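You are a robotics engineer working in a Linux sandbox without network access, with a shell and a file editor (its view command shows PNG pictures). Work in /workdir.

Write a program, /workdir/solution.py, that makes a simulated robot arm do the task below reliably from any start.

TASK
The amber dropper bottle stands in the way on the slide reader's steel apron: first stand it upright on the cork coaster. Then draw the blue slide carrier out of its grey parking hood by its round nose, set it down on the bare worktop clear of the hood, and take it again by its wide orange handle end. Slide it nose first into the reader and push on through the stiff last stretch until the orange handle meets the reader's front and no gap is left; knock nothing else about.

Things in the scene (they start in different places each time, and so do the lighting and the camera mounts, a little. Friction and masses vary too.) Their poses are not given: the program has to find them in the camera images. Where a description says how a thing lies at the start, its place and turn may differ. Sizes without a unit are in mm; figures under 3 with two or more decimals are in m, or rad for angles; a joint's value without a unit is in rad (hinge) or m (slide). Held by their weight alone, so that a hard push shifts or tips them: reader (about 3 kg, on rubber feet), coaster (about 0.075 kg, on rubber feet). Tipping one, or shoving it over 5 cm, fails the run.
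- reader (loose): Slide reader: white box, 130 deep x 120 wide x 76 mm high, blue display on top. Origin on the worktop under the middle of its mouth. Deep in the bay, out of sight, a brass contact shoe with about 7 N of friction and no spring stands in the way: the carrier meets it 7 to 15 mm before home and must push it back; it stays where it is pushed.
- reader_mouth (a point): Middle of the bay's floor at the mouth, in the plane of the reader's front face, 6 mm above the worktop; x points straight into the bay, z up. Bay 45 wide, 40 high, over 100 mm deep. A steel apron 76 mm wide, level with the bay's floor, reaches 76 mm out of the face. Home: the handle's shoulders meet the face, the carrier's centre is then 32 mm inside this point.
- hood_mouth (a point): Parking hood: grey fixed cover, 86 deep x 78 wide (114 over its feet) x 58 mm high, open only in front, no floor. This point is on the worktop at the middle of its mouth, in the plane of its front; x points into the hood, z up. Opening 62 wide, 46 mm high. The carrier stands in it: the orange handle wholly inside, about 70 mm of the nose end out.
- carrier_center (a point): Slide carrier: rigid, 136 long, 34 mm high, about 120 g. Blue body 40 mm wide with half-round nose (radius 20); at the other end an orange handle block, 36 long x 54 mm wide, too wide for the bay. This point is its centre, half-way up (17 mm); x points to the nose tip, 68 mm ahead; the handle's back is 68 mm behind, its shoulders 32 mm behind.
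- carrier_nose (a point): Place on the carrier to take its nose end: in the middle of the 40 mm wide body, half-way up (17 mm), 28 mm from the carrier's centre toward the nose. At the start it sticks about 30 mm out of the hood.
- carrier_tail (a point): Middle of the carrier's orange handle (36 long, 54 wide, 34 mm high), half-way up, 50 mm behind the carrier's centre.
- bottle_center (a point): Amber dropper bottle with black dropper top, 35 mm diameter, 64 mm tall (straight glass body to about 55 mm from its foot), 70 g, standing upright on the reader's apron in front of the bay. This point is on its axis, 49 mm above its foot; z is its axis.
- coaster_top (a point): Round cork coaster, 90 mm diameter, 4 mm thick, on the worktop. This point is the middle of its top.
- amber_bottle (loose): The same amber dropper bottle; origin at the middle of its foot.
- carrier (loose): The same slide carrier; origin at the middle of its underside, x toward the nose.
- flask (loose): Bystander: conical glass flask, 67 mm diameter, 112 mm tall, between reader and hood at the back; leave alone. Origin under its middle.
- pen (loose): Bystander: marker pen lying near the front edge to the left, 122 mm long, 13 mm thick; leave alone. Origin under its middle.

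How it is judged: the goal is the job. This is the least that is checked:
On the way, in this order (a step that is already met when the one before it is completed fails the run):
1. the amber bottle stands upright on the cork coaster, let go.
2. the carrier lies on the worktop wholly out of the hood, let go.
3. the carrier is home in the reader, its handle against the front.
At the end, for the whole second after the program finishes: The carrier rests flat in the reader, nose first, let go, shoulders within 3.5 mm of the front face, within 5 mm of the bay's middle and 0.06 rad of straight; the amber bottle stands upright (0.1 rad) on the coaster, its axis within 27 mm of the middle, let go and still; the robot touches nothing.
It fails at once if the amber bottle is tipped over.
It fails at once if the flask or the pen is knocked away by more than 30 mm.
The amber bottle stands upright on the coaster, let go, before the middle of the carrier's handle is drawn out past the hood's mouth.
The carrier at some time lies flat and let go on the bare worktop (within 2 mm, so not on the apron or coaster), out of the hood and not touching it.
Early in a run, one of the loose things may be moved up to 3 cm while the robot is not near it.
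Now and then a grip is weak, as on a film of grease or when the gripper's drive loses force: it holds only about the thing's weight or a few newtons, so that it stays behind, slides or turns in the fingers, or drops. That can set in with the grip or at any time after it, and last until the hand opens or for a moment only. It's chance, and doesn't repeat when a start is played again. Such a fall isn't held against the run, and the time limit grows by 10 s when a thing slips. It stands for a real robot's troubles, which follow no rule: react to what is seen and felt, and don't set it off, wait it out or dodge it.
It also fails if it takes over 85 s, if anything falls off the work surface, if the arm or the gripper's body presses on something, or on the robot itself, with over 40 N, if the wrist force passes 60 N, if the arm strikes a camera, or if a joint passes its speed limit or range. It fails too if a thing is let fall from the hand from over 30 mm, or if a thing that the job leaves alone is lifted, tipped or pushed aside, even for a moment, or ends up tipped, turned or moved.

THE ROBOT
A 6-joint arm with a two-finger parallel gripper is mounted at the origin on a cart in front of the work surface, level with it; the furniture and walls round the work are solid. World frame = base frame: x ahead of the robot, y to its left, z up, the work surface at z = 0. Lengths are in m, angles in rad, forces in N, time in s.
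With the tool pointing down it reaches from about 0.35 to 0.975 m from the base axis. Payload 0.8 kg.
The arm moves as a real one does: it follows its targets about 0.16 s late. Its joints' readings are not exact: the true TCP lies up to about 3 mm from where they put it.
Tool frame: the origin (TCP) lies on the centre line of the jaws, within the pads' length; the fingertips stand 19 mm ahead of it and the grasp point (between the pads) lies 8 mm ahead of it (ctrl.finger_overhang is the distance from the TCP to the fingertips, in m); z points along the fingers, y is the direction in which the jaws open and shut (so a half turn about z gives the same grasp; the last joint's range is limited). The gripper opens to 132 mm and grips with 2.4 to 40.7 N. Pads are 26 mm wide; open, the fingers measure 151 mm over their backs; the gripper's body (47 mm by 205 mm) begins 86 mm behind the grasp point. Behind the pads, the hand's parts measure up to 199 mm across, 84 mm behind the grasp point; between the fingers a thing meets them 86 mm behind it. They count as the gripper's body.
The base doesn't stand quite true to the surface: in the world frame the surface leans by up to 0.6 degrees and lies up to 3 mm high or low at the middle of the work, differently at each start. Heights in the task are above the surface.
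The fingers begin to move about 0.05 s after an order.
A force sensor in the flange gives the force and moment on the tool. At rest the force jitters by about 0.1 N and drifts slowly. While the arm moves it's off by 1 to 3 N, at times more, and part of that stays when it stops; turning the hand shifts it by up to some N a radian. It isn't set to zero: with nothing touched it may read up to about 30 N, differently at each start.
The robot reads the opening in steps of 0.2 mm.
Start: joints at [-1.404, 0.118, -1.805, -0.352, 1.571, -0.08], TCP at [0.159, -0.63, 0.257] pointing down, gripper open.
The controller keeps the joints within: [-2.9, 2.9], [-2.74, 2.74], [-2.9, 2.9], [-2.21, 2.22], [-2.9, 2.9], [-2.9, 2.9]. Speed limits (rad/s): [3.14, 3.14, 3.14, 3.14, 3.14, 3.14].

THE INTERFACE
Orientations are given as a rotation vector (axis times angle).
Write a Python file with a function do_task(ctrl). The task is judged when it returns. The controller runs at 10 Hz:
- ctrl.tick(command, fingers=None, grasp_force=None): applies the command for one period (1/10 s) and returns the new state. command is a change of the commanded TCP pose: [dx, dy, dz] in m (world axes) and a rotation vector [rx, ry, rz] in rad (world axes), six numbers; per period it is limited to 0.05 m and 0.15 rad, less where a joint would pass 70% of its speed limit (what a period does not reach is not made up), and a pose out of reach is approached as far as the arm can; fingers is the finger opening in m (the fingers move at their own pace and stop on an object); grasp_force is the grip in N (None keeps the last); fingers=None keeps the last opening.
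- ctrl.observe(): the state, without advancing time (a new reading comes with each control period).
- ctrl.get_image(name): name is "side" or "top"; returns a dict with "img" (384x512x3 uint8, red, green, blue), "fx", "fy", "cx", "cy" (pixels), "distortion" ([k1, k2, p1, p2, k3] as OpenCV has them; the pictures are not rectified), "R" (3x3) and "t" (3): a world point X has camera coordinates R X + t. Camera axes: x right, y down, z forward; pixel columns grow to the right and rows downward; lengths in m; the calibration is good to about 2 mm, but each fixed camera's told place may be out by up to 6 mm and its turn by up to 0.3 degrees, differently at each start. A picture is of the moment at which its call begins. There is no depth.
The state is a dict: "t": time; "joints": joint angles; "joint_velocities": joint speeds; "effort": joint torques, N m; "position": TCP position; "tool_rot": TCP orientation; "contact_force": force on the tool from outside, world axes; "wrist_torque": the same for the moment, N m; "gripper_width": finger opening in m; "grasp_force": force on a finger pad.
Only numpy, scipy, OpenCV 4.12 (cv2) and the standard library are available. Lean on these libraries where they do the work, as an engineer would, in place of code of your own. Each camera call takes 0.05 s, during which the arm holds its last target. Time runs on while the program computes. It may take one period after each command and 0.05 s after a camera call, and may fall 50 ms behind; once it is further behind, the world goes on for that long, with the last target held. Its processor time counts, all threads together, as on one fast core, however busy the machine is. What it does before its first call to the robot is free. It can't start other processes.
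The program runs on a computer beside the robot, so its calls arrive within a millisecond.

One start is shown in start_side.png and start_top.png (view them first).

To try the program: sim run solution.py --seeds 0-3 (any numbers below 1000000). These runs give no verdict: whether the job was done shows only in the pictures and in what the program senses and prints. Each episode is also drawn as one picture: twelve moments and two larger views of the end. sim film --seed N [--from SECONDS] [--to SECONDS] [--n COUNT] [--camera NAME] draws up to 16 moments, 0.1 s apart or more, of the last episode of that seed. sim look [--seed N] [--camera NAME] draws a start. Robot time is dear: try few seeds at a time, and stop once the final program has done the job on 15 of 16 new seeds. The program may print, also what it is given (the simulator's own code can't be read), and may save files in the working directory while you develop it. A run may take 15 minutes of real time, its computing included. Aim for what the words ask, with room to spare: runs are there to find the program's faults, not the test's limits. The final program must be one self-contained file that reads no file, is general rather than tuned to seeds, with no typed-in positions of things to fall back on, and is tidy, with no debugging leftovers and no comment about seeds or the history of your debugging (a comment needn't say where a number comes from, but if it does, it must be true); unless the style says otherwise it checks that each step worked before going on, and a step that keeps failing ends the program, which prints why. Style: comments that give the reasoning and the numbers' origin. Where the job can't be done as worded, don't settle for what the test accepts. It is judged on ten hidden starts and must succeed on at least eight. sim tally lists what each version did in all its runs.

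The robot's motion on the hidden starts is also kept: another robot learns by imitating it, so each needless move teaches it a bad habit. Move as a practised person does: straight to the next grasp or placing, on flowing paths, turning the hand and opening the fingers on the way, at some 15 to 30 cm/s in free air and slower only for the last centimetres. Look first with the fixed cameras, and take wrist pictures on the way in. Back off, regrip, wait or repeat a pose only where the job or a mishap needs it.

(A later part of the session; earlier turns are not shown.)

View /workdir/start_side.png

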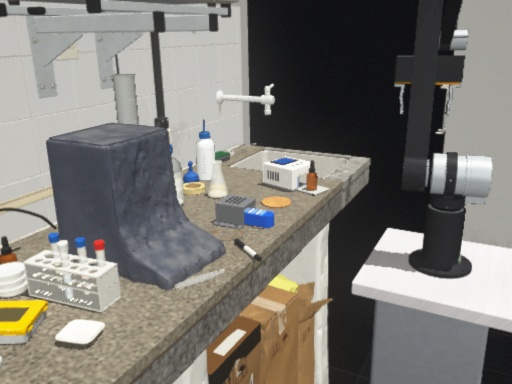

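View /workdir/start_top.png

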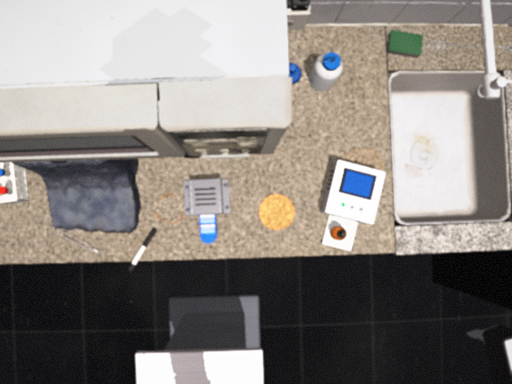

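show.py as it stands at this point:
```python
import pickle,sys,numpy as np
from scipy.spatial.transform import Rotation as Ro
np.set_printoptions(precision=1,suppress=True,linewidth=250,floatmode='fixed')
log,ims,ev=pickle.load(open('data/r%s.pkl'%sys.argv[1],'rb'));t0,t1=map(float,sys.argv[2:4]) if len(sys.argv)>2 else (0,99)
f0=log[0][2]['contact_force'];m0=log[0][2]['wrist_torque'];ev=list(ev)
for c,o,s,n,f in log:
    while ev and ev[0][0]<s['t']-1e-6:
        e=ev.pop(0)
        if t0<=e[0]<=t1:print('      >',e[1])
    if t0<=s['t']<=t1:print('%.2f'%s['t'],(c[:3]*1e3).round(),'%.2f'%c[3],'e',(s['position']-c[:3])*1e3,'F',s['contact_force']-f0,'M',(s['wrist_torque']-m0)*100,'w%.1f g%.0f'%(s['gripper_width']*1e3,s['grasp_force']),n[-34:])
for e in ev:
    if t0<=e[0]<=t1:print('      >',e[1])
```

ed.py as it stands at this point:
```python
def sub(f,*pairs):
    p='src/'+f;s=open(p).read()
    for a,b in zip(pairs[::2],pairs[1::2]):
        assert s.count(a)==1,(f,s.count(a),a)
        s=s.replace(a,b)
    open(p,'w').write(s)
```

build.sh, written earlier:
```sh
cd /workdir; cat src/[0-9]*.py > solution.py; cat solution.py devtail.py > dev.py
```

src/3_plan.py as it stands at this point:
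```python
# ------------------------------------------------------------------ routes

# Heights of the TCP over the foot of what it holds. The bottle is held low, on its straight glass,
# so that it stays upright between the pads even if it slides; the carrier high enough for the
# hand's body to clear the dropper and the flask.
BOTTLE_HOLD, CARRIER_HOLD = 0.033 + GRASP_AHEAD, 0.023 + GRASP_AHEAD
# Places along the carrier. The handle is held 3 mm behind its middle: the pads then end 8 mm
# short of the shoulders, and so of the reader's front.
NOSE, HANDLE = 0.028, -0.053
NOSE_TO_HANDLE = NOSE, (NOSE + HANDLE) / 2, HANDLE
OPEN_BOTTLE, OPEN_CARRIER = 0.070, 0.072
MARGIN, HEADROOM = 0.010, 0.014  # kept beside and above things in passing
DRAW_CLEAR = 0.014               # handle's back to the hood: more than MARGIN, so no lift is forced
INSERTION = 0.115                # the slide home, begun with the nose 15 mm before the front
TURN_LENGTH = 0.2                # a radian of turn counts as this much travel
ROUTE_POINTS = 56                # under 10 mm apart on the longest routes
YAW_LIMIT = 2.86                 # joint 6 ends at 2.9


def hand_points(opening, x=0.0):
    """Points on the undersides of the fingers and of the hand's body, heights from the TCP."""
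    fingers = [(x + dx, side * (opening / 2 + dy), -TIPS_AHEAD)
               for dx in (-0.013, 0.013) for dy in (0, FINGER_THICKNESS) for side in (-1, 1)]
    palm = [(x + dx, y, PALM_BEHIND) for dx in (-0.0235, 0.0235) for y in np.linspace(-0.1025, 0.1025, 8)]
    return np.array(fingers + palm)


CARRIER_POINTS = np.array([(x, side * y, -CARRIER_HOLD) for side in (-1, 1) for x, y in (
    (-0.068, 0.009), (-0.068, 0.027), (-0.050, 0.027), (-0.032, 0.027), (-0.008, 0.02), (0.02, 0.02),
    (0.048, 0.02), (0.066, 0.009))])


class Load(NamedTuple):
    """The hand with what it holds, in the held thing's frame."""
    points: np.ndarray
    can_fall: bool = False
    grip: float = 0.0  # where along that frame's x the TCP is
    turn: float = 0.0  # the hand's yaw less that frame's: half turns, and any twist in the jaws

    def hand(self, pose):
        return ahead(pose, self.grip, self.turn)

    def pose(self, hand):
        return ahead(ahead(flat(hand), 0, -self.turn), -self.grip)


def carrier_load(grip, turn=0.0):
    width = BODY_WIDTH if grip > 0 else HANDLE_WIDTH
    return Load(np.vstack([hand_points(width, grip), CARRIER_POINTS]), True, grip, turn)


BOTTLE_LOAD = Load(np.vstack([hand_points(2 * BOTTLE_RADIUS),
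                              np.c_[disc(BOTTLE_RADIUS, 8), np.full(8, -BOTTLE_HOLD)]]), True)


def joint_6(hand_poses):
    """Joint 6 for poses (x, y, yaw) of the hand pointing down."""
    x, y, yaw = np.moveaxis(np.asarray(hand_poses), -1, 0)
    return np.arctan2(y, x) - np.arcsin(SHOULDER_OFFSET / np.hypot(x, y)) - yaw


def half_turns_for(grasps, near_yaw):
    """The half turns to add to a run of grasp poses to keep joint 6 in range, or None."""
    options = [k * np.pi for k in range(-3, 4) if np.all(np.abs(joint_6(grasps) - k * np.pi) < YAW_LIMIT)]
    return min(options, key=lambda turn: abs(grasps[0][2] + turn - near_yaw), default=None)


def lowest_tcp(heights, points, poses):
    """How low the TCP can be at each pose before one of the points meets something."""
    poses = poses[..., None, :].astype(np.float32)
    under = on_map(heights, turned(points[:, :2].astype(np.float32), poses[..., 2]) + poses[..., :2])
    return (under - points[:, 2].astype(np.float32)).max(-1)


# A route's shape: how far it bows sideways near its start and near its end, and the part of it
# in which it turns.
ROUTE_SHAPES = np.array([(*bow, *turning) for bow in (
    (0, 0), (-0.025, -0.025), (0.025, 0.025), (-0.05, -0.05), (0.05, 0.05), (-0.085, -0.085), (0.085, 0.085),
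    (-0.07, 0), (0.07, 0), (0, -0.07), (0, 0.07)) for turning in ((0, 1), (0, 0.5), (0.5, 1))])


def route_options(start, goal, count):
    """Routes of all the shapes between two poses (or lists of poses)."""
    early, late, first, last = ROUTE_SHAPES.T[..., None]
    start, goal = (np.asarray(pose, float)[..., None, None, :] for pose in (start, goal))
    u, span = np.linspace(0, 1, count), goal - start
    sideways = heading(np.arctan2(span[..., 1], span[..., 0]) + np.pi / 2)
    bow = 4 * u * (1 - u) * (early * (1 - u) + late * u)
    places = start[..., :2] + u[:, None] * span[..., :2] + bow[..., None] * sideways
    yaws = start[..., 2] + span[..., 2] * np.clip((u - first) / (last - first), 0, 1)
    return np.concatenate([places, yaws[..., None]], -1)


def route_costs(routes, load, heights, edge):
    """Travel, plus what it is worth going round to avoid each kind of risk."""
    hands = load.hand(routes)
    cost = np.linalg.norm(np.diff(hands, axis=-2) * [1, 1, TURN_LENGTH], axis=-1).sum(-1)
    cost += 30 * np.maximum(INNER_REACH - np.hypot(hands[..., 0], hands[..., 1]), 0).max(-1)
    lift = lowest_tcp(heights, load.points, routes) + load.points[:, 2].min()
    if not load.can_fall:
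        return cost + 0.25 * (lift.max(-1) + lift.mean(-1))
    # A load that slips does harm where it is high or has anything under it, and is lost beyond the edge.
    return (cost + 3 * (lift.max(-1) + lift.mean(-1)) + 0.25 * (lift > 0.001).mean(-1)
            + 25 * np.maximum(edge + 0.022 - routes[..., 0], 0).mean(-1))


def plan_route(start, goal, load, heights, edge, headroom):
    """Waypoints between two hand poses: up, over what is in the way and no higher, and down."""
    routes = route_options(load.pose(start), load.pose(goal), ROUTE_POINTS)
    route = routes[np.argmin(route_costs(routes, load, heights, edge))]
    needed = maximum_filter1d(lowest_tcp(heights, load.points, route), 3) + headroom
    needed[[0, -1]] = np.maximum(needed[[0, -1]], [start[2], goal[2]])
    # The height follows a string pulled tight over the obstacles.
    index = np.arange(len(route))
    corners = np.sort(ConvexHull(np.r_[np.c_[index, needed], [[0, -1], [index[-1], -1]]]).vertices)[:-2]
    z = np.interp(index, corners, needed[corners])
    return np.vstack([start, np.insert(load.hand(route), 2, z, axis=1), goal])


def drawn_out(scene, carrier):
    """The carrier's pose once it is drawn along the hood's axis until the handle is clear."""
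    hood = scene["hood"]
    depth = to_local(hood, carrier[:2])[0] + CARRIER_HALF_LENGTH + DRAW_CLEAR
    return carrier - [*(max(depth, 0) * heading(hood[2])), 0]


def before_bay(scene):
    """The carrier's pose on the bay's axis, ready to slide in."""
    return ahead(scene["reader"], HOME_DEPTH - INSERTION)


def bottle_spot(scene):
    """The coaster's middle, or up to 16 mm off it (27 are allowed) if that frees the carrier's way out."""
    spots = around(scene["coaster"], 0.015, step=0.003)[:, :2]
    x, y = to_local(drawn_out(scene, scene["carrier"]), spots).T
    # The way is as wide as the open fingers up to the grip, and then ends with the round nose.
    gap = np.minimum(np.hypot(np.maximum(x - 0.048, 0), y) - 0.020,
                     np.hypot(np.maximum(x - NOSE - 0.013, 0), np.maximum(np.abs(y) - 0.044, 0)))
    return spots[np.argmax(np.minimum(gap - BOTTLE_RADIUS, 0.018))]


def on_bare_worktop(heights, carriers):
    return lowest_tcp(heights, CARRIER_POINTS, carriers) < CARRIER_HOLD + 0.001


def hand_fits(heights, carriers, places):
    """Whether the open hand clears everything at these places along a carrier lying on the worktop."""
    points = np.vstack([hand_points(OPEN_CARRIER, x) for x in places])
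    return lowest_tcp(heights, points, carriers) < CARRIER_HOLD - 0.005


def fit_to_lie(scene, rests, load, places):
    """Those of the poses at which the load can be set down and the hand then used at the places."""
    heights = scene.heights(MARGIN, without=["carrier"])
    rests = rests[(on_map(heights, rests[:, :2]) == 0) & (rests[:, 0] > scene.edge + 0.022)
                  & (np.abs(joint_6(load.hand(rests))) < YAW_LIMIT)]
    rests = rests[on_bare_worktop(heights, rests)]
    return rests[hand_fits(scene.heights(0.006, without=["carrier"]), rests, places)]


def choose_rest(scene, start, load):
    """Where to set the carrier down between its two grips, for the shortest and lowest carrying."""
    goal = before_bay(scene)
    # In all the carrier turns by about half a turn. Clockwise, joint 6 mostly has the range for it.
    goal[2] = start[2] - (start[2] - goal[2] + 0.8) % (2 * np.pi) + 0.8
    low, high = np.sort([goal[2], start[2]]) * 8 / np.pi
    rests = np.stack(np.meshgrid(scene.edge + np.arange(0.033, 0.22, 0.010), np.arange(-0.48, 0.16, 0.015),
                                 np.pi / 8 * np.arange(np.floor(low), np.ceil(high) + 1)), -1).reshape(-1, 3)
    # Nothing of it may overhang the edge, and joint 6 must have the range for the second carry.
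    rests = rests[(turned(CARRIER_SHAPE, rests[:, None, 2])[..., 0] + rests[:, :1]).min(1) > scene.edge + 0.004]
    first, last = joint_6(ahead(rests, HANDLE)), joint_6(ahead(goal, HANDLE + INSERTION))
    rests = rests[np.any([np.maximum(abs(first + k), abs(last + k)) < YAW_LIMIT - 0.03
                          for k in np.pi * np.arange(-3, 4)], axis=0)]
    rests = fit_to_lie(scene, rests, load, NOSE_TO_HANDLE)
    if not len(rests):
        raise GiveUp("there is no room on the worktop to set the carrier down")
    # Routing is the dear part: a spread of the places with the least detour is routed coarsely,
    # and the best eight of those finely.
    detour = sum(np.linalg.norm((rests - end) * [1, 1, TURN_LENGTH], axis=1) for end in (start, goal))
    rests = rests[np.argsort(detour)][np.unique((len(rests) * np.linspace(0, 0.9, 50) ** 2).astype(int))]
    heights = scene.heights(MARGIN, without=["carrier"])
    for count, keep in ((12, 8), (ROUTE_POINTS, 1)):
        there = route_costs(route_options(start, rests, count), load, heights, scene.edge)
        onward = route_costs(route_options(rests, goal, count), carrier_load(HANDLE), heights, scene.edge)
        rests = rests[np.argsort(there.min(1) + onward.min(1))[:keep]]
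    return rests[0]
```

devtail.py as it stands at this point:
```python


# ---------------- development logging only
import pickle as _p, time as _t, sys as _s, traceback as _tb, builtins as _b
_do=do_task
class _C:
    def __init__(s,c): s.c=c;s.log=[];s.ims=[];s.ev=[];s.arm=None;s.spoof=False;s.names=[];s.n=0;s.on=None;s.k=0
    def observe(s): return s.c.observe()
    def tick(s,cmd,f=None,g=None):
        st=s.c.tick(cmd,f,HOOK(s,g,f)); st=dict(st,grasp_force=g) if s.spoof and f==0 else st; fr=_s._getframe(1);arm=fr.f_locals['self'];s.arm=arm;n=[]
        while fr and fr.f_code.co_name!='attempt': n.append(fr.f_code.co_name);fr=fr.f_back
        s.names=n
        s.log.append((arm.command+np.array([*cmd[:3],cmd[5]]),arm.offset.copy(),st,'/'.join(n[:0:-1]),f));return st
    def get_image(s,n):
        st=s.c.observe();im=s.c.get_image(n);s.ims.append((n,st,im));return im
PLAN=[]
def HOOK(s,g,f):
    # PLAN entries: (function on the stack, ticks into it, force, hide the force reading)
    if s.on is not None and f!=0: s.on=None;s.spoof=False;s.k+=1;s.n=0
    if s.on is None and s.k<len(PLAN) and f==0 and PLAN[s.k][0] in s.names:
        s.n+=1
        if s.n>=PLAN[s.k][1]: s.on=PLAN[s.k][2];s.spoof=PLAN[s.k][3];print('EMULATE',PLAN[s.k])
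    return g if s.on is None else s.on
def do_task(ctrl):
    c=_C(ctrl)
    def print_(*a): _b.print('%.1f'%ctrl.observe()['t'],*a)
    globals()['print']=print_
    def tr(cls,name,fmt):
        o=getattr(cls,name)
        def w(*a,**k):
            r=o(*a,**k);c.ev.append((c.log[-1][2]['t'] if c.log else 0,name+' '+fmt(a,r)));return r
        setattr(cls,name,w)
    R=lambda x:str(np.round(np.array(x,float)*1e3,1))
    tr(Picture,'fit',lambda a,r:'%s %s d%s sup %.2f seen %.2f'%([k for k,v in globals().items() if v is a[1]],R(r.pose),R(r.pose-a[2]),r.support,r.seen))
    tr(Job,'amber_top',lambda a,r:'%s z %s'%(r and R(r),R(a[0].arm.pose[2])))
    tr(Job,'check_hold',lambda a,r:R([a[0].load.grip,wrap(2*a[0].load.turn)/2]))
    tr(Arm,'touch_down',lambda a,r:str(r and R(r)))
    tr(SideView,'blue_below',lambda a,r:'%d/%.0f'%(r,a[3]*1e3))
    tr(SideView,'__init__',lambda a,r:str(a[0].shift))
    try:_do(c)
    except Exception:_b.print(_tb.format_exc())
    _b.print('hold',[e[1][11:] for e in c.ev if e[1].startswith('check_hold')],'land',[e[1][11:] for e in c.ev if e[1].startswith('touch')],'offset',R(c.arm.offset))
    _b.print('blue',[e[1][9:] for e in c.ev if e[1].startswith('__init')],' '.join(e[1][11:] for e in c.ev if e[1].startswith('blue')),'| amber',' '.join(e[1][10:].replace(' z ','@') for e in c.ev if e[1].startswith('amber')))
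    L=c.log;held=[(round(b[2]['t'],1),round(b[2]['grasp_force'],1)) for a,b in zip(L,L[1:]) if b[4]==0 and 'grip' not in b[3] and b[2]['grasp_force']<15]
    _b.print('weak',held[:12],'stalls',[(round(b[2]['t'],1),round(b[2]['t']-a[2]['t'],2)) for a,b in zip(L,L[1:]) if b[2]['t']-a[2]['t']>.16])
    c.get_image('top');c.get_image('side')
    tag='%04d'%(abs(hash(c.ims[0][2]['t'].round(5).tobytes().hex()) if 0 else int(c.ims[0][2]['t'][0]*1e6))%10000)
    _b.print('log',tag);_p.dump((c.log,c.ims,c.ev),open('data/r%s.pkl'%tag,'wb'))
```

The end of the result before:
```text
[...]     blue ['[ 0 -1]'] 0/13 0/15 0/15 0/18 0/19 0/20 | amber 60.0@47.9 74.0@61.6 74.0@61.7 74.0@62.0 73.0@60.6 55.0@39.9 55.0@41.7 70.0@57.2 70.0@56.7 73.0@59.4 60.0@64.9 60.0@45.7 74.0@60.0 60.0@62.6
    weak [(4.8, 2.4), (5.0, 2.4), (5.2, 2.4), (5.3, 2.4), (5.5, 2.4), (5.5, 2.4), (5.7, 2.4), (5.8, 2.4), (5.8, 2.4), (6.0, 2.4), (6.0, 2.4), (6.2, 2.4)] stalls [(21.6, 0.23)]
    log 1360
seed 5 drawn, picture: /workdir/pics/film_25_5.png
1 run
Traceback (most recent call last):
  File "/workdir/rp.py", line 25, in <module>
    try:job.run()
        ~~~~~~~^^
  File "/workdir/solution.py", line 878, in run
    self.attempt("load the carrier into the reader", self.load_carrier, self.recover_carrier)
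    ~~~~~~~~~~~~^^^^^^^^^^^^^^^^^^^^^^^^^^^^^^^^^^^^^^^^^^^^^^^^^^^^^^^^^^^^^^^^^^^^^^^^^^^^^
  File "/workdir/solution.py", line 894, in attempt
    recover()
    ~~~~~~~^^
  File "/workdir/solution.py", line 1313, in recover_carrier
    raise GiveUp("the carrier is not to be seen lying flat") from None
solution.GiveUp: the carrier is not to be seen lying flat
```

```bash
cd /workdir && python3 show.py 1360 4.5 26 | cut -c1-140 | grep -v "PLATE\|READER" | awk 'NR%2==0 || />/'
```

View /workdir/pics/film_25_5.png

```text
4.60 [ 467.0 -262.0   61.0] -0.21 e [ 19.4 -14.9   1.0] F [-1.1 -1.3 -2.0] M [-17.8  -4.1  88.9] w33.6 g20 _bottle/carry_bottle/travel/follo
      > amber_top 74.0 z 61.7
4.75 [ 457.0 -249.0   60.0] -0.21 e [ 11.9 -16.8   1.0] F [-2.0 -0.4 -1.5] M [-16.6  -5.1  89.4] w33.6 g20 _bottle/carry_bottle/travel/follo
      > amber_top 74.0 z 62.0
      > amber_top 73.0 z 60.6
5.25 [ 456.0 -241.0   61.0] -0.21 e [1.4 5.9 0.5] F [-3.6 -2.1 -0.3] M [-38.9  10.9  90.0] w34.0 g2 recover_bottle/follow
5.45 [ 462.0 -229.0   61.0] -0.21 e [-3.6 -5.3  0.2] F [-1.7 -0.5 -3.5] M [ -4.4 -12.0  88.0] w34.0 g2 recover_bottle/follow
5.65 [ 465.0 -223.0   61.0] -0.21 e [-3.2 -2.9  0.0] F [-3.5 -1.9 -2.7] M [-24.8   2.7  92.3] w34.0 g2 recover_bottle/follow
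5.85 [ 465.0 -223.0   58.0] -0.21 e [-1.6 -0.1  2.6] F [-1.9 -2.3 -0.9] M [-17.5  -2.0  90.2] w34.0 g2 recover_bottle/w/touch_down
6.05 [ 465.0 -223.0   55.0] -0.21 e [-0.5  0.6  2.9] F [-1.4 -1.7 -1.9] M [-15.2  -5.4  88.0] w34.0 g2 recover_bottle/w/touch_down
6.25 [ 465.0 -223.0   52.0] -0.21 e [0.4 0.9 2.7] F [-1.9 -1.7 -1.9] M [-15.4  -2.8  89.6] w34.0 g2 recover_bottle/w/touch_down
6.45 [ 465.0 -223.0   49.0] -0.21 e [0.7 0.1 3.0] F [-2.0 -1.7 -1.9] M [-13.0  -2.6  88.3] w34.0 g2 recover_bottle/w/touch_down
6.65 [ 465.0 -223.0   47.0] -0.21 e [ 1.2 -0.4  3.5] F [-1.3 -1.6 -1.5] M [-17.0  -4.1  88.9] w34.0 g2 recover_bottle/w/touch_down
6.85 [ 465.0 -223.0   44.0] -0.21 e [ 1.7 -0.8  4.0] F [-1.4 -1.4 -2.0] M [-16.3  -3.5  88.8] w34.0 g2 recover_bottle/w/touch_down
7.05 [ 465.0 -223.0   41.0] -0.21 e [ 1.4 -0.7  3.7] F [-2.0 -1.9 -1.6] M [-15.2  -3.1  89.0] w34.0 g2 recover_bottle/w/touch_down
7.25 [ 465.0 -223.0   38.0] -0.21 e [ 1.7 -0.8  4.2] F [-2.4 -2.1  1.8] M [-11.3   5.6  89.6] w34.0 g2 recover_bottle/w/touch_down
      > touch_down 42.4
7.55 [ 465.0 -223.0   42.0] -0.21 e [-2.1  0.8 -3.9] F [-2.5 -1.4 -1.2] M [-13.6  -2.4  89.5] w55.9 g0 recover_bottle/release
      > amber_top 55.0 z 39.9
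7.90 [ 467.0 -224.0   41.0] -0.21 e [-4.0  1.7 -0.9] F [-1.8 -1.1 -0.9] M [-15.6  -0.5  89.8] w69.9 g0 move_bottle/approach/follow
8.10 [ 467.0 -224.0   41.0] -0.21 e [-3.7  1.6 -0.6] F [-2.0 -1.2 -1.1] M [-13.7  -2.1  89.5] w70.1 g0 move_bottle/approach/settle
8.30 [ 467.0 -224.0   41.0] -0.21 e [-1.1 -0.2  1.2] F [-2.0 -1.6 -0.6] M [-17.0  -3.9  89.3] w65.6 g0 move_bottle/grip
      > fit ['COASTER_EDGES'] [ 536.2 -180.1    0. ] d[-0.3 -0.   0. ] sup 1.00 seen 0.69
      > fit ['CARRIER_EDGES'] [ 510.7  -35.3 2904.1] d[-0.  -0.1 -1.7] sup 1.00 seen 0.48
8.55 [ 467.0 -224.0   41.0] -0.21 e [-0.5 -0.4  0.6] F [-2.0 -1.2 -0.4] M [-11.8  -1.4  87.9] w33.6 g20 move_bottle/grip
      > amber_top 55.0 z 41.7
8.90 [ 466.0 -220.0   52.0] -0.21 e [ -0.0  -4.2 -10.4] F [-1.1 -1.9 -1.5] M [-19.6  -9.1  89.0] w33.6 g20 _bottle/carry_bottle/travel/follo
9.10 [ 459.0 -193.0   56.0] -0.21 e [  7.3 -29.8   1.6] F [-2.8 -3.0 -0.1] M [-23.8 -13.7  87.4] w33.6 g20 _bottle/carry_bottle/travel/follo
      > amber_top 70.0 z 57.2
9.25 [ 455.0 -177.0   56.0] -0.21 e [  5.5 -19.8  -0.3] F [-2.1 -1.6 -1.9] M [-8.6 -5.2 88.1] w33.6 g20 _bottle/carry_bottle/travel/follow
9.45 [ 453.0 -144.0   57.0] -0.21 e [  2.2 -20.5  -0.3] F [-3.0 -1.4 -2.1] M [-16.8  -2.6  88.6] w33.6 g20 _bottle/carry_bottle/travel/follo
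      > amber_top 70.0 z 56.7
9.60 [ 459.0 -133.0   58.0] -0.21 e [ -4.1 -11.8  -0.3] F [-1.8 -2.5 -0.4] M [-8.4 -4.8 89.6] w33.6 g20 _bottle/carry_bottle/travel/follow
9.80 [ 485.0 -136.0   59.0] -0.21 e [-22.8   5.6  -2.6] F [-2.9 -2.4 -2.1] M [-7.8  5.3 90.5] w33.6 g20 _bottle/carry_bottle/travel/follow
10.00 [ 512.0 -156.0   59.0] -0.21 e [-21.1  15.2   0.9] F [-2.8 -1.4 -0.7] M [-16.7  -5.4  89.3] w33.6 g20 _bottle/carry_bottle/travel/foll
      > amber_top 73.0 z 59.4
10.35 [ 537.0 -180.0   53.0] -0.21 e [-9.7 10.3  5.1] F [-2.9 -0.8 -1.2] M [-14.7  -3.6  90.1] w33.6 g20 _bottle/carry_bottle/travel/follow
      > fit ['COASTER_EDGES'] [ 536.6 -180.1    0. ] d[0. 0. 0.] sup 0.00 seen 0.00
      > fit ['COASTER_EDGES'] [ 536.6 -180.1    0. ] d[0. 0. 0.] sup 0.00 seen 0.00
10.60 [ 538.0 -181.0   49.0] -0.21 e [-2.5  0.5  1.8] F [-2.4 -1.5 -1.8] M [-16.5  -3.9  89.9] w33.6 g20 move_bottle/w/touch_down
10.80 [ 538.0 -181.0   46.0] -0.21 e [-0.8 -0.6  2.3] F [-1.9 -1.6 -1.3] M [-13.1  -2.7  90.0] w33.6 g20 move_bottle/w/touch_down
11.00 [ 538.0 -181.0   43.0] -0.21 e [ 0.5 -0.5  3.3] F [-2.1 -1.6 -0.4] M [-15.6  -0.5  90.1] w33.6 g20 move_bottle/w/touch_down
11.20 [ 538.0 -181.0   46.0] -0.21 e [ 2.4 -1.0 -0.0] F [-3.0 -1.1  3.0] M [-6.9 21.5 88.4] w33.6 g20 move_bottle/w/touch_down
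      > touch_down 46.3
11.30 [ 538.0 -181.0   46.0] -0.21 e [ 1.1 -0.5 -1.4] F [-1.8 -0.8 -0.7] M [-17.7 -10.5  87.9] w38.0 g0 move_bottle/release
11.50 [ 538.0 -181.0   46.0] -0.21 e [-0.0 -0.0 -2.1] F [-2.4 -1.3 -0.9] M [-17.9  -4.1  90.4] w68.1 g0 move_bottle/release
      > fit ['COASTER_EDGES'] [ 536.6 -180.1    0. ] d[0. 0. 0.] sup 0.00 seen 0.00
      > fit ['COASTER_EDGES'] [ 536.6 -180.1    0. ] d[0. 0. 0.] sup 0.00 seen 0.00
      > fit ['CARRIER_EDGES'] [ 510.8  -35.3 2904.3] d[ 0.  -0.1 -1.5] sup 1.00 seen 0.48
11.65 [ 538.0 -181.0   49.0] -0.21 e [ 0.4 -0.1 -3.6] F [-0.9 -1.8  0.2] M [-18.5  -6.8  90.0] w69.9 g0 move_bottle/follow
11.85 [ 538.0 -181.0   72.0] -0.21 e [ -1.6   0.5 -17.8] F [-1.8 -2.4 -0.2] M [-17.5  -6.1  89.5] w70.1 g0 move_bottle/follow
      > amber_top 60.0 z 64.9
12.20 [ 528.0 -171.0  103.0] -0.21 e [ 7.3 -8.5 -7.2] F [-1.6 -1.9 -0.7] M [-13.2  -1.6  87.9] w71.9 g0 rrier/approach/reach/travel/follow
12.40 [ 502.0 -140.0  102.0] -0.21 e [ 19.3 -31.0   4.9] F [-1.1 -2.3  0.7] M [-18.8  -5.6  86.3] w72.1 g0 rrier/approach/reach/travel/follo
12.60 [484.0 -94.0  93.0] -0.21 e [ 13.6 -41.1   9.6] F [-2.0 -1.0 -0.8] M [-18.3  -2.9  87.7] w72.1 g0 rrier/approach/reach/travel/follow
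12.80 [482.0 -53.0  77.0] -0.22 e [  3.2 -35.6  14.4] F [-1.2 -2.2 -0.4] M [-18.7  -2.5  88.6] w72.1 g0 rrier/approach/reach/travel/follow
13.00 [486.0 -32.0  62.0] -0.22 e [  1.3 -19.9  18.4] F [-3.4 -2.4 -0.8] M [-19.8  -0.3  88.8] w72.1 g0 rrier/approach/reach/travel/follow
13.20 [486.0 -30.0  39.0] -0.22 e [ 1.6 -3.6 19.9] F [-2.2 -0.7 -3.0] M [-15.3  -3.5  86.9] w72.1 g0 rrier/approach/reach/travel/follow
13.40 [486.0 -30.0  31.0] -0.22 e [ 1.4 -1.0  9.3] F [-2.4 -1.1 -0.6] M [-16.3  -2.3  89.1] w72.1 g0 rrier/approach/reach/travel/follow
13.60 [486.0 -30.0  31.0] -0.22 e [ 0.6 -0.4  2.2] F [-2.2 -1.2 -0.5] M [-15.1  -3.9  88.6] w72.1 g0 rrier/rest_carrier/approach/settle
      > fit ['COASTER_EDGES'] [ 531.1 -179.6   -0. ] d[-5.4  0.4 -0. ] sup 0.09 seen 1.00
      > fit ['COASTER_EDGES'] [ 510.3 -168.6    0. ] d[-2.3 -0.5 -0. ] sup 0.87 seen 0.90
      > fit ['BOTTLE_EDGES'] [ 538.3 -181.3 -232.3] d[ 2.3 -1.2 -0. ] sup 1.00 seen 1.00
      > fit ['CARRIER_EDGES'] [ 510.7  -35.2 2905.8] d[0. 0. 0.] sup 0.00 seen 0.00
      > fit ['CARRIER_EDGES'] [ 510.7  -35.2 2905.8] d[0. 0. 0.] sup 0.00 seen 0.00
13.75 [486.0 -30.0  35.0] -0.22 e [ 0.2 -0.4 -2.3] F [-1.8 -1.9 -0.6] M [-17.1  -3.5  88.9] w70.7 g0 ottle/approach/reach/travel/follow
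13.95 [486.0 -31.0  60.0] -0.22 e [ -2.9   1.2 -21.6] F [-1.3 -1.7 -1.3] M [-16.5  -4.2  90.4] w70.1 g0 ottle/approach/reach/travel/follow
14.15 [482.0 -53.0  79.0] -0.22 e [ -3.7  20.1 -20.9] F [-3.2 -0.9 -0.2] M [-11.7  -5.3  89.7] w70.1 g0 ottle/approach/reach/travel/follow
14.35 [485.0 -98.0  95.0] -0.22 e [ -7.6  36.9 -17.0] F [-1.7 -1.4 -2.0] M [-12.4  -3.3  90.5] w70.1 g0 ottle/approach/reach/travel/follow
14.55 [ 504.0 -143.0  102.0] -0.21 e [-17.7  35.5  -9.8] F [-2.3 -2.2  0.7] M [-17.5  -4.1  91.2] w70.1 g0 ottle/approach/reach/travel/follo
14.75 [ 524.0 -167.0  102.0] -0.21 e [-19.9  18.0  -2.5] F [-1.7 -0.6 -0.5] M [-16.2  -4.9  89.9] w70.1 g0 ottle/approach/reach/travel/follo
14.95 [ 533.0 -176.0   80.0] -0.21 e [-10.2   7.9  15.1] F [-1.1 -1.4 -0.7] M [-7.4 -5.4 89.3] w70.1 g0 ottle/approach/reach/travel/follow
15.15 [ 538.0 -180.0   54.0] -0.21 e [-7.4  4.6 16.0] F [-1.5 -0.9 -0.4] M [-13.9  -5.0  89.6] w70.1 g0 ottle/approach/reach/travel/follow
15.35 [ 539.0 -181.0   45.0] -0.21 e [-4.2  2.6  5.2] F [-1.9 -1.8 -1.8] M [-16.5  -5.4  89.0] w70.1 g0 ottle/approach/reach/travel/follow
15.55 [ 539.0 -181.0   45.0] -0.21 e [-0.8  0.5  1.0] F [-2.2 -1.5 -0.9] M [-16.2  -2.4  89.4] w70.1 g0 move_bottle/approach/settle
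      > fit ['COASTER_EDGES'] [ 510.1 -168.4    0. ] d[-0.2  0.2 -0. ] sup 1.00 seen 0.07
      > fit ['CARRIER_EDGES'] [ 510.8  -35.3 2904. ] d[ 0.1 -0.1 -1.8] sup 1.00 seen 0.48
15.80 [ 539.0 -181.0   45.0] -0.21 e [-0.1 -0.0  0.7] F [-1.9 -1.7 -0.9] M [-15.3  -2.3  90.0] w37.6 g0 move_bottle/grip
16.00 [ 539.0 -181.0   45.0] -0.21 e [-0.1 -0.2  0.7] F [-2.7 -1.7  0.0] M [-12.5   4.7  90.4] w33.6 g20 move_bottle/grip
      > amber_top 60.0 z 45.7
16.15 [ 539.0 -181.0   48.0] -0.21 e [ 0.3 -0.4 -2.4] F [-2.7 -1.9  0.1] M [-14.2   4.2  90.3] w33.6 g20 _bottle/carry_bottle/travel/follow
16.35 [ 528.0 -176.0   59.0] -0.21 e [ 8.1 -3.6 -9.2] F [-2.6 -1.7 -1.9] M [-16.7  -0.8  90.1] w33.6 g20 _bottle/carry_bottle/travel/follow
      > amber_top 74.0 z 60.0
16.70 [ 513.0 -170.0   50.0] -0.21 e [ 5.0 -0.1  5.1] F [-1.9 -2.1 -1.4] M [-17.1  -4.6  89.7] w33.6 g20 _bottle/carry_bottle/travel/follow
      > fit ['COASTER_EDGES'] [ 510.3 -168.6    0. ] d[0. 0. 0.] sup 0.00 seen 0.00
      > fit ['COASTER_EDGES'] [ 510.3 -168.6    0. ] d[0. 0. 0.] sup 0.00 seen 0.00
16.95 [ 513.0 -170.0   47.0] -0.21 e [ 0.6 -1.3  4.9] F [-2.0 -1.9 -1.4] M [-16.5  -4.5  88.6] w33.6 g20 move_bottle/w/touch_down
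17.15 [ 513.0 -170.0   44.0] -0.21 e [1.2 0.5 5.3] F [-1.0 -2.2 -1.1] M [-16.3  -2.6  88.6] w33.6 g20 move_bottle/w/touch_down
17.35 [ 513.0 -170.0   42.0] -0.21 e [ 0.8 -0.3  4.2] F [-2.9 -1.3  0.6] M [-8.3 11.6 88.2] w33.6 g20 move_bottle/w/touch_down
17.55 [ 513.0 -170.0   46.0] -0.21 e [ 2.9 -1.4 -0.0] F [-3.6 -1.1  5.4] M [-4.9 23.7 88.5] w33.6 g20 move_bottle/w/touch_down
      > touch_down 45.7
17.65 [ 513.0 -170.0   46.0] -0.21 e [ 1.0 -0.8 -2.0] F [-2.7 -2.6 -1.1] M [-20.7 -10.9  88.7] w38.0 g0 move_bottle/release
17.85 [ 513.0 -170.0   46.0] -0.21 e [-1.0 -0.0 -2.5] F [-2.4 -2.5 -0.6] M [-18.8  -6.7  89.2] w68.1 g0 move_bottle/release
      > fit ['COASTER_EDGES'] [ 510.3 -168.6    0. ] d[0. 0. 0.] sup 0.00 seen 0.00
      > fit ['COASTER_EDGES'] [ 510.3 -168.6    0. ] d[0. 0. 0.] sup 0.00 seen 0.00
      > fit ['CARRIER_EDGES'] [ 510.7  -35.3 2903.6] d[ 0.  -0.1 -2.2] sup 1.00 seen 0.48
18.00 [ 513.0 -170.0   49.0] -0.21 e [-1.0 -0.1 -4.1] F [-1.4 -2.0 -0.9] M [-20.3  -8.7  88.9] w69.9 g0 move_bottle/follow
18.20 [ 513.0 -170.0   71.0] -0.21 e [ -3.1   0.8 -18.7] F [-2.0 -2.3  0.1] M [-19.0  -5.1  91.0] w70.1 g0 move_bottle/follow
      > amber_top 60.0 z 62.6
18.55 [ 500.0 -165.0  101.0] -0.21 e [ 7.1 -3.3 -7.6] F [-1.1 -1.2 -2.6] M [-15.9  -0.8  89.4] w71.9 g0 rrier/approach/reach/travel/follow
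18.75 [ 471.0 -146.0   95.0] -0.22 e [ 22.6 -16.8   7.7] F [-0.9 -2.6 -1.0] M [-19.9  -5.5  88.1] w72.1 g0 rrier/approach/reach/travel/follo
18.95 [ 464.0 -111.0   86.0] -0.22 e [  3.8 -35.7   9.1] F [-1.9 -1.2 -1.1] M [-16.2  -2.9  87.0] w72.1 g0 rrier/approach/reach/travel/follo
19.15 [479.0 -68.0  76.0] -0.22 e [ -9.2 -37.1  10.9] F [-3.0 -2.7 -1.3] M [-29.0   3.8  89.4] w72.1 g0 rrier/approach/reach/travel/follow
19.35 [486.0 -38.0  68.0] -0.22 e [ -6.0 -20.6   8.1] F [-1.3  0.2 -1.2] M [ 0.6 -6.8 87.4] w72.1 g0 rrier/approach/reach/travel/follow
19.55 [486.0 -29.0  49.0] -0.22 e [ 0.0 -6.2 17.5] F [-1.3 -0.8 -0.8] M [-10.3  -4.6  87.8] w72.1 g0 rrier/approach/reach/travel/follow
19.75 [486.0 -29.0  33.0] -0.22 e [ 2.5 -1.3 14.8] F [-1.3 -1.9 -0.8] M [-14.3  -2.9  87.3] w72.1 g0 rrier/approach/reach/travel/follow
19.95 [486.0 -29.0  31.0] -0.22 e [ 0.8 -0.7  3.7] F [-1.7 -2.4 -1.1] M [-15.8  -4.0  88.0] w72.1 g0 rrier/rest_carrier/approach/settle
20.15 [486.0 -29.0  31.0] -0.22 e [ 0.4 -0.4  1.3] F [-2.1 -1.8 -0.5] M [-13.7  -4.2  87.9] w67.6 g0 load_carrier/rest_carrier/grip
20.35 [486.0 -29.0  31.0] -0.22 e [ 0.2 -0.4  0.8] F [-2.2 -1.9 -0.1] M [-13.5   0.3  88.9] w39.9 g40 load_carrier/rest_carrier/grip
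20.55 [483.0 -29.0  33.0] -0.22 e [ 2.6 -0.9 -1.5] F [-1.7 -1.9  0.1] M [-16.2  -8.1  88.6] w39.9 g40 rrier/rest_carrier/draw_out/follow
20.75 [463.0 -24.0  37.0] -0.22 e [12.3 -4.3 -4.4] F [-1.1 -2.8 -3.2] M [-16.1  -8.7  88.4] w39.9 g40 rrier/rest_carrier/draw_out/follow
20.95 [440.0 -18.0  37.0] -0.22 e [14.8 -4.1 -1.4] F [-0.8 -2.3 -1.1] M [-15.9  -6.1  88.4] w40.0 g40 rrier/rest_carrier/draw_out/follow
21.15 [419.0 -13.0  37.0] -0.22 e [14.6 -3.8 -0.1] F [-1.0 -2.8 -1.1] M [-15.4  -4.3  87.6] w40.0 g40 rrier/rest_carrier/draw_out/follow
21.35 [410.0 -11.0  37.0] -0.22 e [ 5.6 -0.8  0.3] F [-1.2  0.0 -1.5] M [-9.3  0.7 88.5] w40.0 g40 rrier/rest_carrier/draw_out/follow
      > fit ['COASTER_EDGES'] [ 510.6 -168.6    0. ] d[0.3 0.  0. ] sup 0.99 seen 1.00
      > fit ['BOTTLE_EDGES'] [ 515.7 -170.6 -231. ] d[ 6.2 -1.5  0. ] sup 1.00 seen 1.00
      > fit ['CARRIER_EDGES'] [ 439.9  -16.9 2883.4] d[  1.7   0.9 -22.3] sup 1.00 seen 0.55
      > check_hold [25.4 -2.2]
21.68 [408.0 -12.0  45.0] -0.28 e [ 1.7  1.1 -3.7] F [-2.0 -1.7 -1.4] M [-12.9  -2.3  87.7] w40.0 g40 carrier/rest_carrier/travel/follow
      > blue_below 0/13
22.03 [408.0 -19.0  45.0] -0.58 e [0.5 4.8 1.0] F [-2.3 -1.7 -1.4] M [-13.2   0.7  70.3] w40.0 g40 carrier/rest_carrier/travel/follow
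22.23 [409.0 -24.0  45.0] -0.79 e [-0.6  5.5  1.0] F [-0.8  0.3 -1.8] M [-6.8  2.5 51.4] w40.0 g40 carrier/rest_carrier/travel/follow
22.43 [410.0 -30.0  45.0] -0.99 e [-2.3  6.3  1.0] F [-1.4  0.7 -1.5] M [-4.3  2.6 34.2] w40.0 g40 carrier/rest_carrier/travel/follow
      > blue_below 0/15
22.78 [412.0 -36.0  39.0] -1.15 e [-4.7  4.4  4.3] F [-0.9  0.5 -0.8] M [-0.7 -1.4 17.0] w40.0 g40 carrier/rest_carrier/travel/follow
22.98 [412.0 -36.0  35.0] -1.16 e [-3.9  2.4  2.6] F [-1.0  1.0 -1.9] M [-1.8 -1.0 11.7] w40.0 g40 rest_carrier/lay_down/w/touch_down
23.18 [412.0 -36.0  32.0] -1.16 e [-1.1  0.5  2.5] F [-1.0  0.6 -1.4] M [-3.2  0.0 10.6] w40.0 g40 rest_carrier/lay_down/w/touch_down
23.38 [412.0 -36.0  29.0] -1.16 e [ 1.2 -0.3  3.8] F [-1.7  0.3  2.3] M [ 6.7 18.9 10.3] w40.0 g40 rest_carrier/lay_down/w/touch_down
      > touch_down 32.8
23.68 [412.0 -36.0  33.0] -1.16 e [-0.8 -1.1 -1.9] F [-2.0 -0.0 -2.1] M [-3.7  3.2 10.9] w62.2 g0 rier/rest_carrier/lay_down/release
      > fit ['COASTER_EDGES'] [ 510.6 -168.6    0. ] d[ 0.1 -0.  -0. ] sup 0.99 seen 1.00
      > fit ['BOTTLE_EDGES'] [ 515.9 -170.6 -231. ] d[0.2 0.  0. ] sup 1.00 seen 1.00
      > fit ['CARRIER_EDGES'] [ 422.8  -60.7 1956.7] d[ 2.4  0.  -8.5] sup 1.00 seen 0.56
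      > check_hold [ 26.3 -26.1]
23.93 [414.0 -39.0  33.0] -1.16 e [-0.6  2.4  0.5] F [-0.4  0.4 -0.3] M [-2.1 -2.1 10.8] w71.9 g0 arrier/take_handle/approach/follow
24.13 [424.0 -62.0  33.0] -1.16 e [-7.8 17.2  1.4] F [-1.0 -0.5 -1.6] M [ 1.4  2.5 10.9] w72.1 g0 arrier/take_handle/approach/follow
24.33 [437.0 -92.0  33.0] -1.17 e [-8.6 20.1  1.7] F [-1.7  0.9 -0.3] M [-2.0  2.8 11.2] w72.1 g0 arrier/take_handle/approach/follow
24.53 [ 443.0 -107.0   33.0] -1.17 e [-5.1  9.0  1.0] F [-0.9 -0.2 -1.6] M [-4.0  1.4  9.7] w72.1 g0 arrier/take_handle/approach/follow
24.73 [ 444.0 -109.0   33.0] -1.17 e [-2.9 -4.6  0.6] F [-0.7 -0.7 -1.5] M [-16.1   7.2  10.1] w72.1 g0 arrier/take_handle/approach/settle
24.93 [ 444.0 -109.0   33.0] -1.17 e [-0.5  0.3  0.3] F [-1.2  0.1 -0.7] M [-3.9  3.2 10.5] w67.6 g0 load_carrier/take_handle/grip
25.13 [ 444.0 -109.0   33.0] -1.17 e [0.4 2.8 0.3] F [-0.6 -0.2 -1.0] M [-7.5 -4.8  7.5] w53.9 g40 load_carrier/take_handle/grip
25.33 [ 442.0 -113.0   43.0] -1.19 e [ 0.9  4.8 -9.7] F [ 0.8  0.6 -1.5] M [-8.0 -8.0  8.9] w53.9 g40 rrier/present_to_bay/travel/follow
25.53 [ 430.0 -130.0   46.0] -1.31 e [10.4 12.0 -1.3] F [-0.4  0.8 -2.3] M [-5.8 -7.2  2.3] w53.9 g40 rrier/present_to_bay/travel/follow
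      > blue_below 0/15
25.88 [ 408.0 -164.0   47.0] -1.56 e [12.5 10.3  2.8] F [-0.3  0.3 -0.9] M [-10.8   1.8  -4.8] w53.9 g40 rrier/present_to_bay/travel/follow
```

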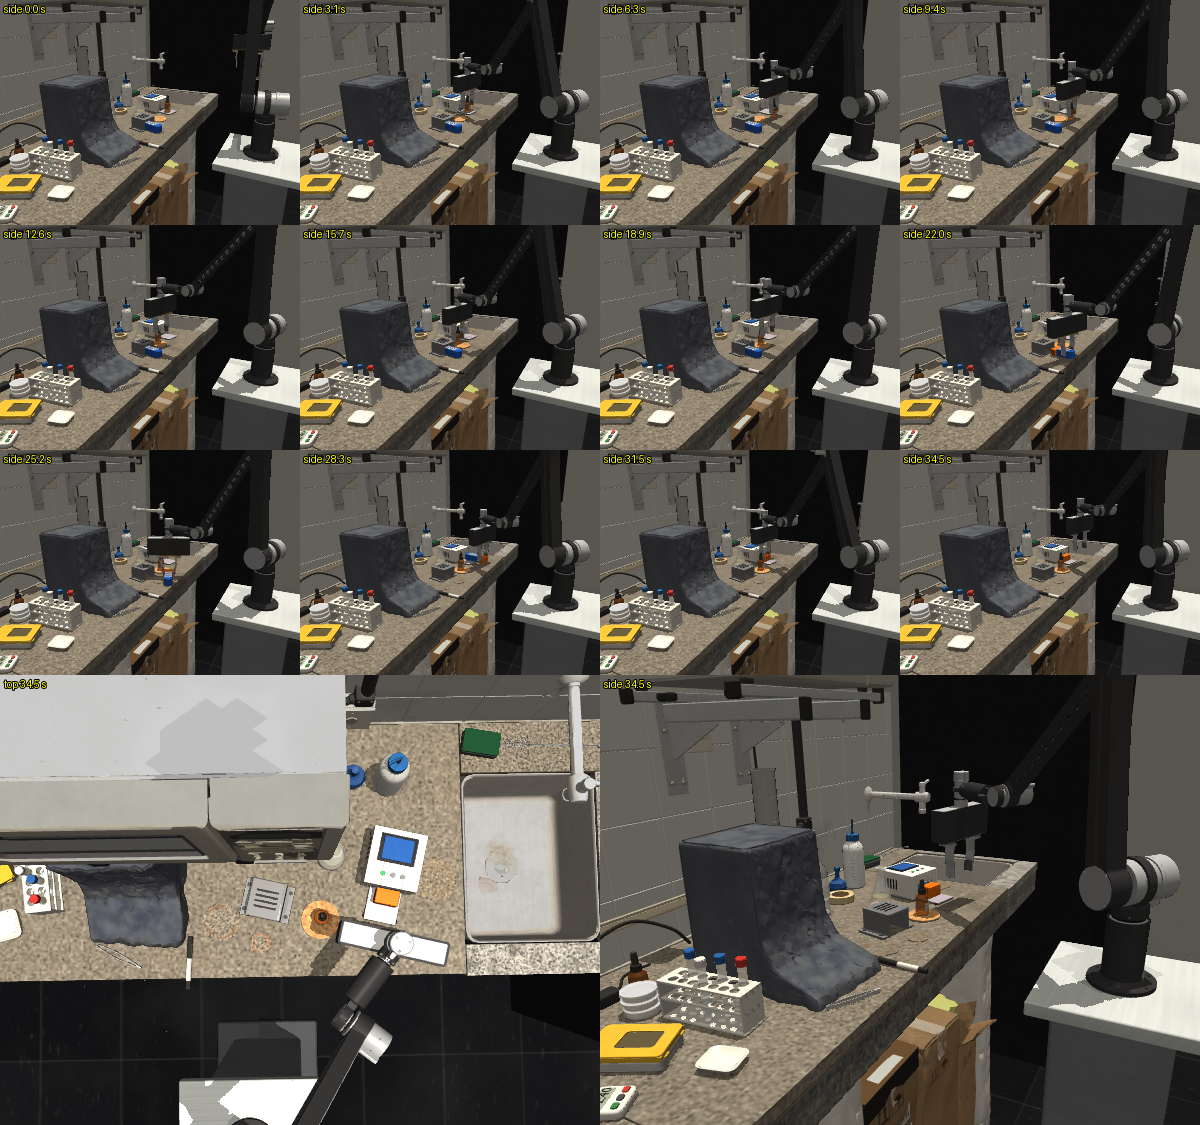

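```bash
cd /workdir && python3 - <<'E'
from ed import sub
sub('3_plan.py','''# Places along the carrier. The handle is held 3 mm behind its middle: the pads then end 8 mm
# short of the shoulders, and so of the reader's front.
NOSE, HANDLE = 0.028, -0.053''','''# Places along the carrier. The handle is held 5 mm behind its middle: the pads then end 10 mm
# short of the shoulders, and so of the reader's front.
NOSE, HANDLE = 0.028, -0.055''')
s=open('/workdir/devtail.py').read()
a=s.index("st=s.c.tick(");b=s.index("fr=_s._getframe")
s=s[:a]+"f2,loose=HOOK(s,f); st=s.c.tick(cmd,f2,g); st=dict(st,grasp_force=g,gripper_width=s.w) if loose else st; "+s[b:]
a=s.index("def HOOK");b=s.index("def do_task")
s=s[:a]+'''def HOOK(s,f):
    # PLAN entries: (function on the stack, ticks into it, ticks loose)
    if s.on is not None and (f!=0 or s.on<=0): s.on=None;s.k+=1;s.n=0
    if s.on is None and s.k<len(PLAN) and f==0 and PLAN[s.k][0] in s.names:
        s.n+=1
        if s.n>=PLAN[s.k][1]: s.on=PLAN[s.k][2];s.w=s.log[-1][2]['gripper_width'];print('EMULATE',PLAN[s.k])
    if s.on is None: return f,False
    s.on-=1;return s.w+.0015,True
'''+s[b:]
open('/workdir/devtail.py','w').write(s)
E
sh build.sh
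sed "s/^PLAN=\[\]/PLAN=[('draw_out',3,4),('travel',10,3),('present_to_bay',12,3),('slide_home',8,4)]/" dev.py > emu.py; sim run emu.py --seeds 6
sed "s/^PLAN=\[\]/PLAN=[('carry_bottle',2,2),('carry_bottle',8,1),('rest_carrier',28,1),('present_to_bay',2,30)]/" dev.py > emu.py; sim run emu.py --seeds 7
```

```text
seed 6: ran (24.55 s)
  peaks (forces smoothed over 0.04 s; joint_speed as a share of its limit): {'wrist_N': 20.18, 'joint_speed': 0.4}
  printed:
    10.1 EMULATE ('draw_out', 3, 4)
    10.6 Trying to load the carrier into the reader: the grip on the carrier has gone weak.
    16.2 EMULATE ('travel', 10, 3)
    16.4 Trying to load the carrier into the reader: the carrier sags in the fingers.
    20.3 EMULATE ('present_to_bay', 12, 3)
    20.7 Trying to load the carrier into the reader: the grip on the carrier has gone weak.
    23.1 Stopping: the carrier is not to be seen lying flat.
    hold ['[29.8 19.3]', '[ 29.4 -76. ]'] land ['46.1', '44.0'] offset [ -1.4  -2.5   0.  -10.8]
    blue ['[-1 -3]'] 0/13 50/13 0/17 0/53 | amber 65.0@47.5 81.0@63.2 79.0@61.8 78.0@61.1 76.0@58.1 64.0@65.2
    weak [(10.6, 0.0), (10.7, 0.0), (10.8, 0.0), (20.7, 0.0), (20.8, 0.0), (20.9, 0.0), (21.0, 0.0)] stalls [(12.7, 0.2)]
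    log 2507
seed 6 drawn, picture: /workdir/pics/film_26_6.png
1 run
seed 7: ran (35.2 s)
  peaks (forces smoothed over 0.04 s; joint_speed as a share of its limit): {'wrist_N': 18.15, 'joint_speed': 0.31}
  printed:
    3.9 EMULATE ('carry_bottle', 2, 2)
    4.2 Trying to stand the bottle on the coaster: the grip on the bottle gave way.
    7.0 EMULATE ('carry_bottle', 8, 1)
    7.7 Trying to stand the bottle on the coaster: the grip on the bottle gave way.
    18.4 EMULATE ('rest_carrier', 28, 1)
    19.1 Trying to load the carrier into the reader: the hand or its load ran into something.
    22.4 EMULATE ('present_to_bay', 2, 30)
    22.6 Trying to load the carrier into the reader: the carrier sags in the fingers.
    33.8 The carrier is home (gap seen: -0.6 mm).
    hold ['[28.1  6.1]', '[ 29.6 -86.4]', '[-71.9 -33.5]', '[-55.2   5.5]'] land ['59.5', '62.9', '46.7', '47.2', 'None', '36.2'] offset [-0.  -0.2  0.  -9.2]
    blue ['[-2 -2]'] 0/13 0/15 29/12 0/12 0/16 0/16 0/16 | amber 59.0@47.8 60.0@57.8 61.0@57.1 60.0@47.0 75.0@61.5 71.0@61.6 55.0@62.7 57.0@60.5 55.0@41.6 69.0@55.9 72.0@58.5 72.0@58.5 60.0@63.1
    weak [] stalls [(28.9, 0.2)]
    log 5438
seed 7 drawn, picture: /workdir/pics/film_27_7.png
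1 run
```

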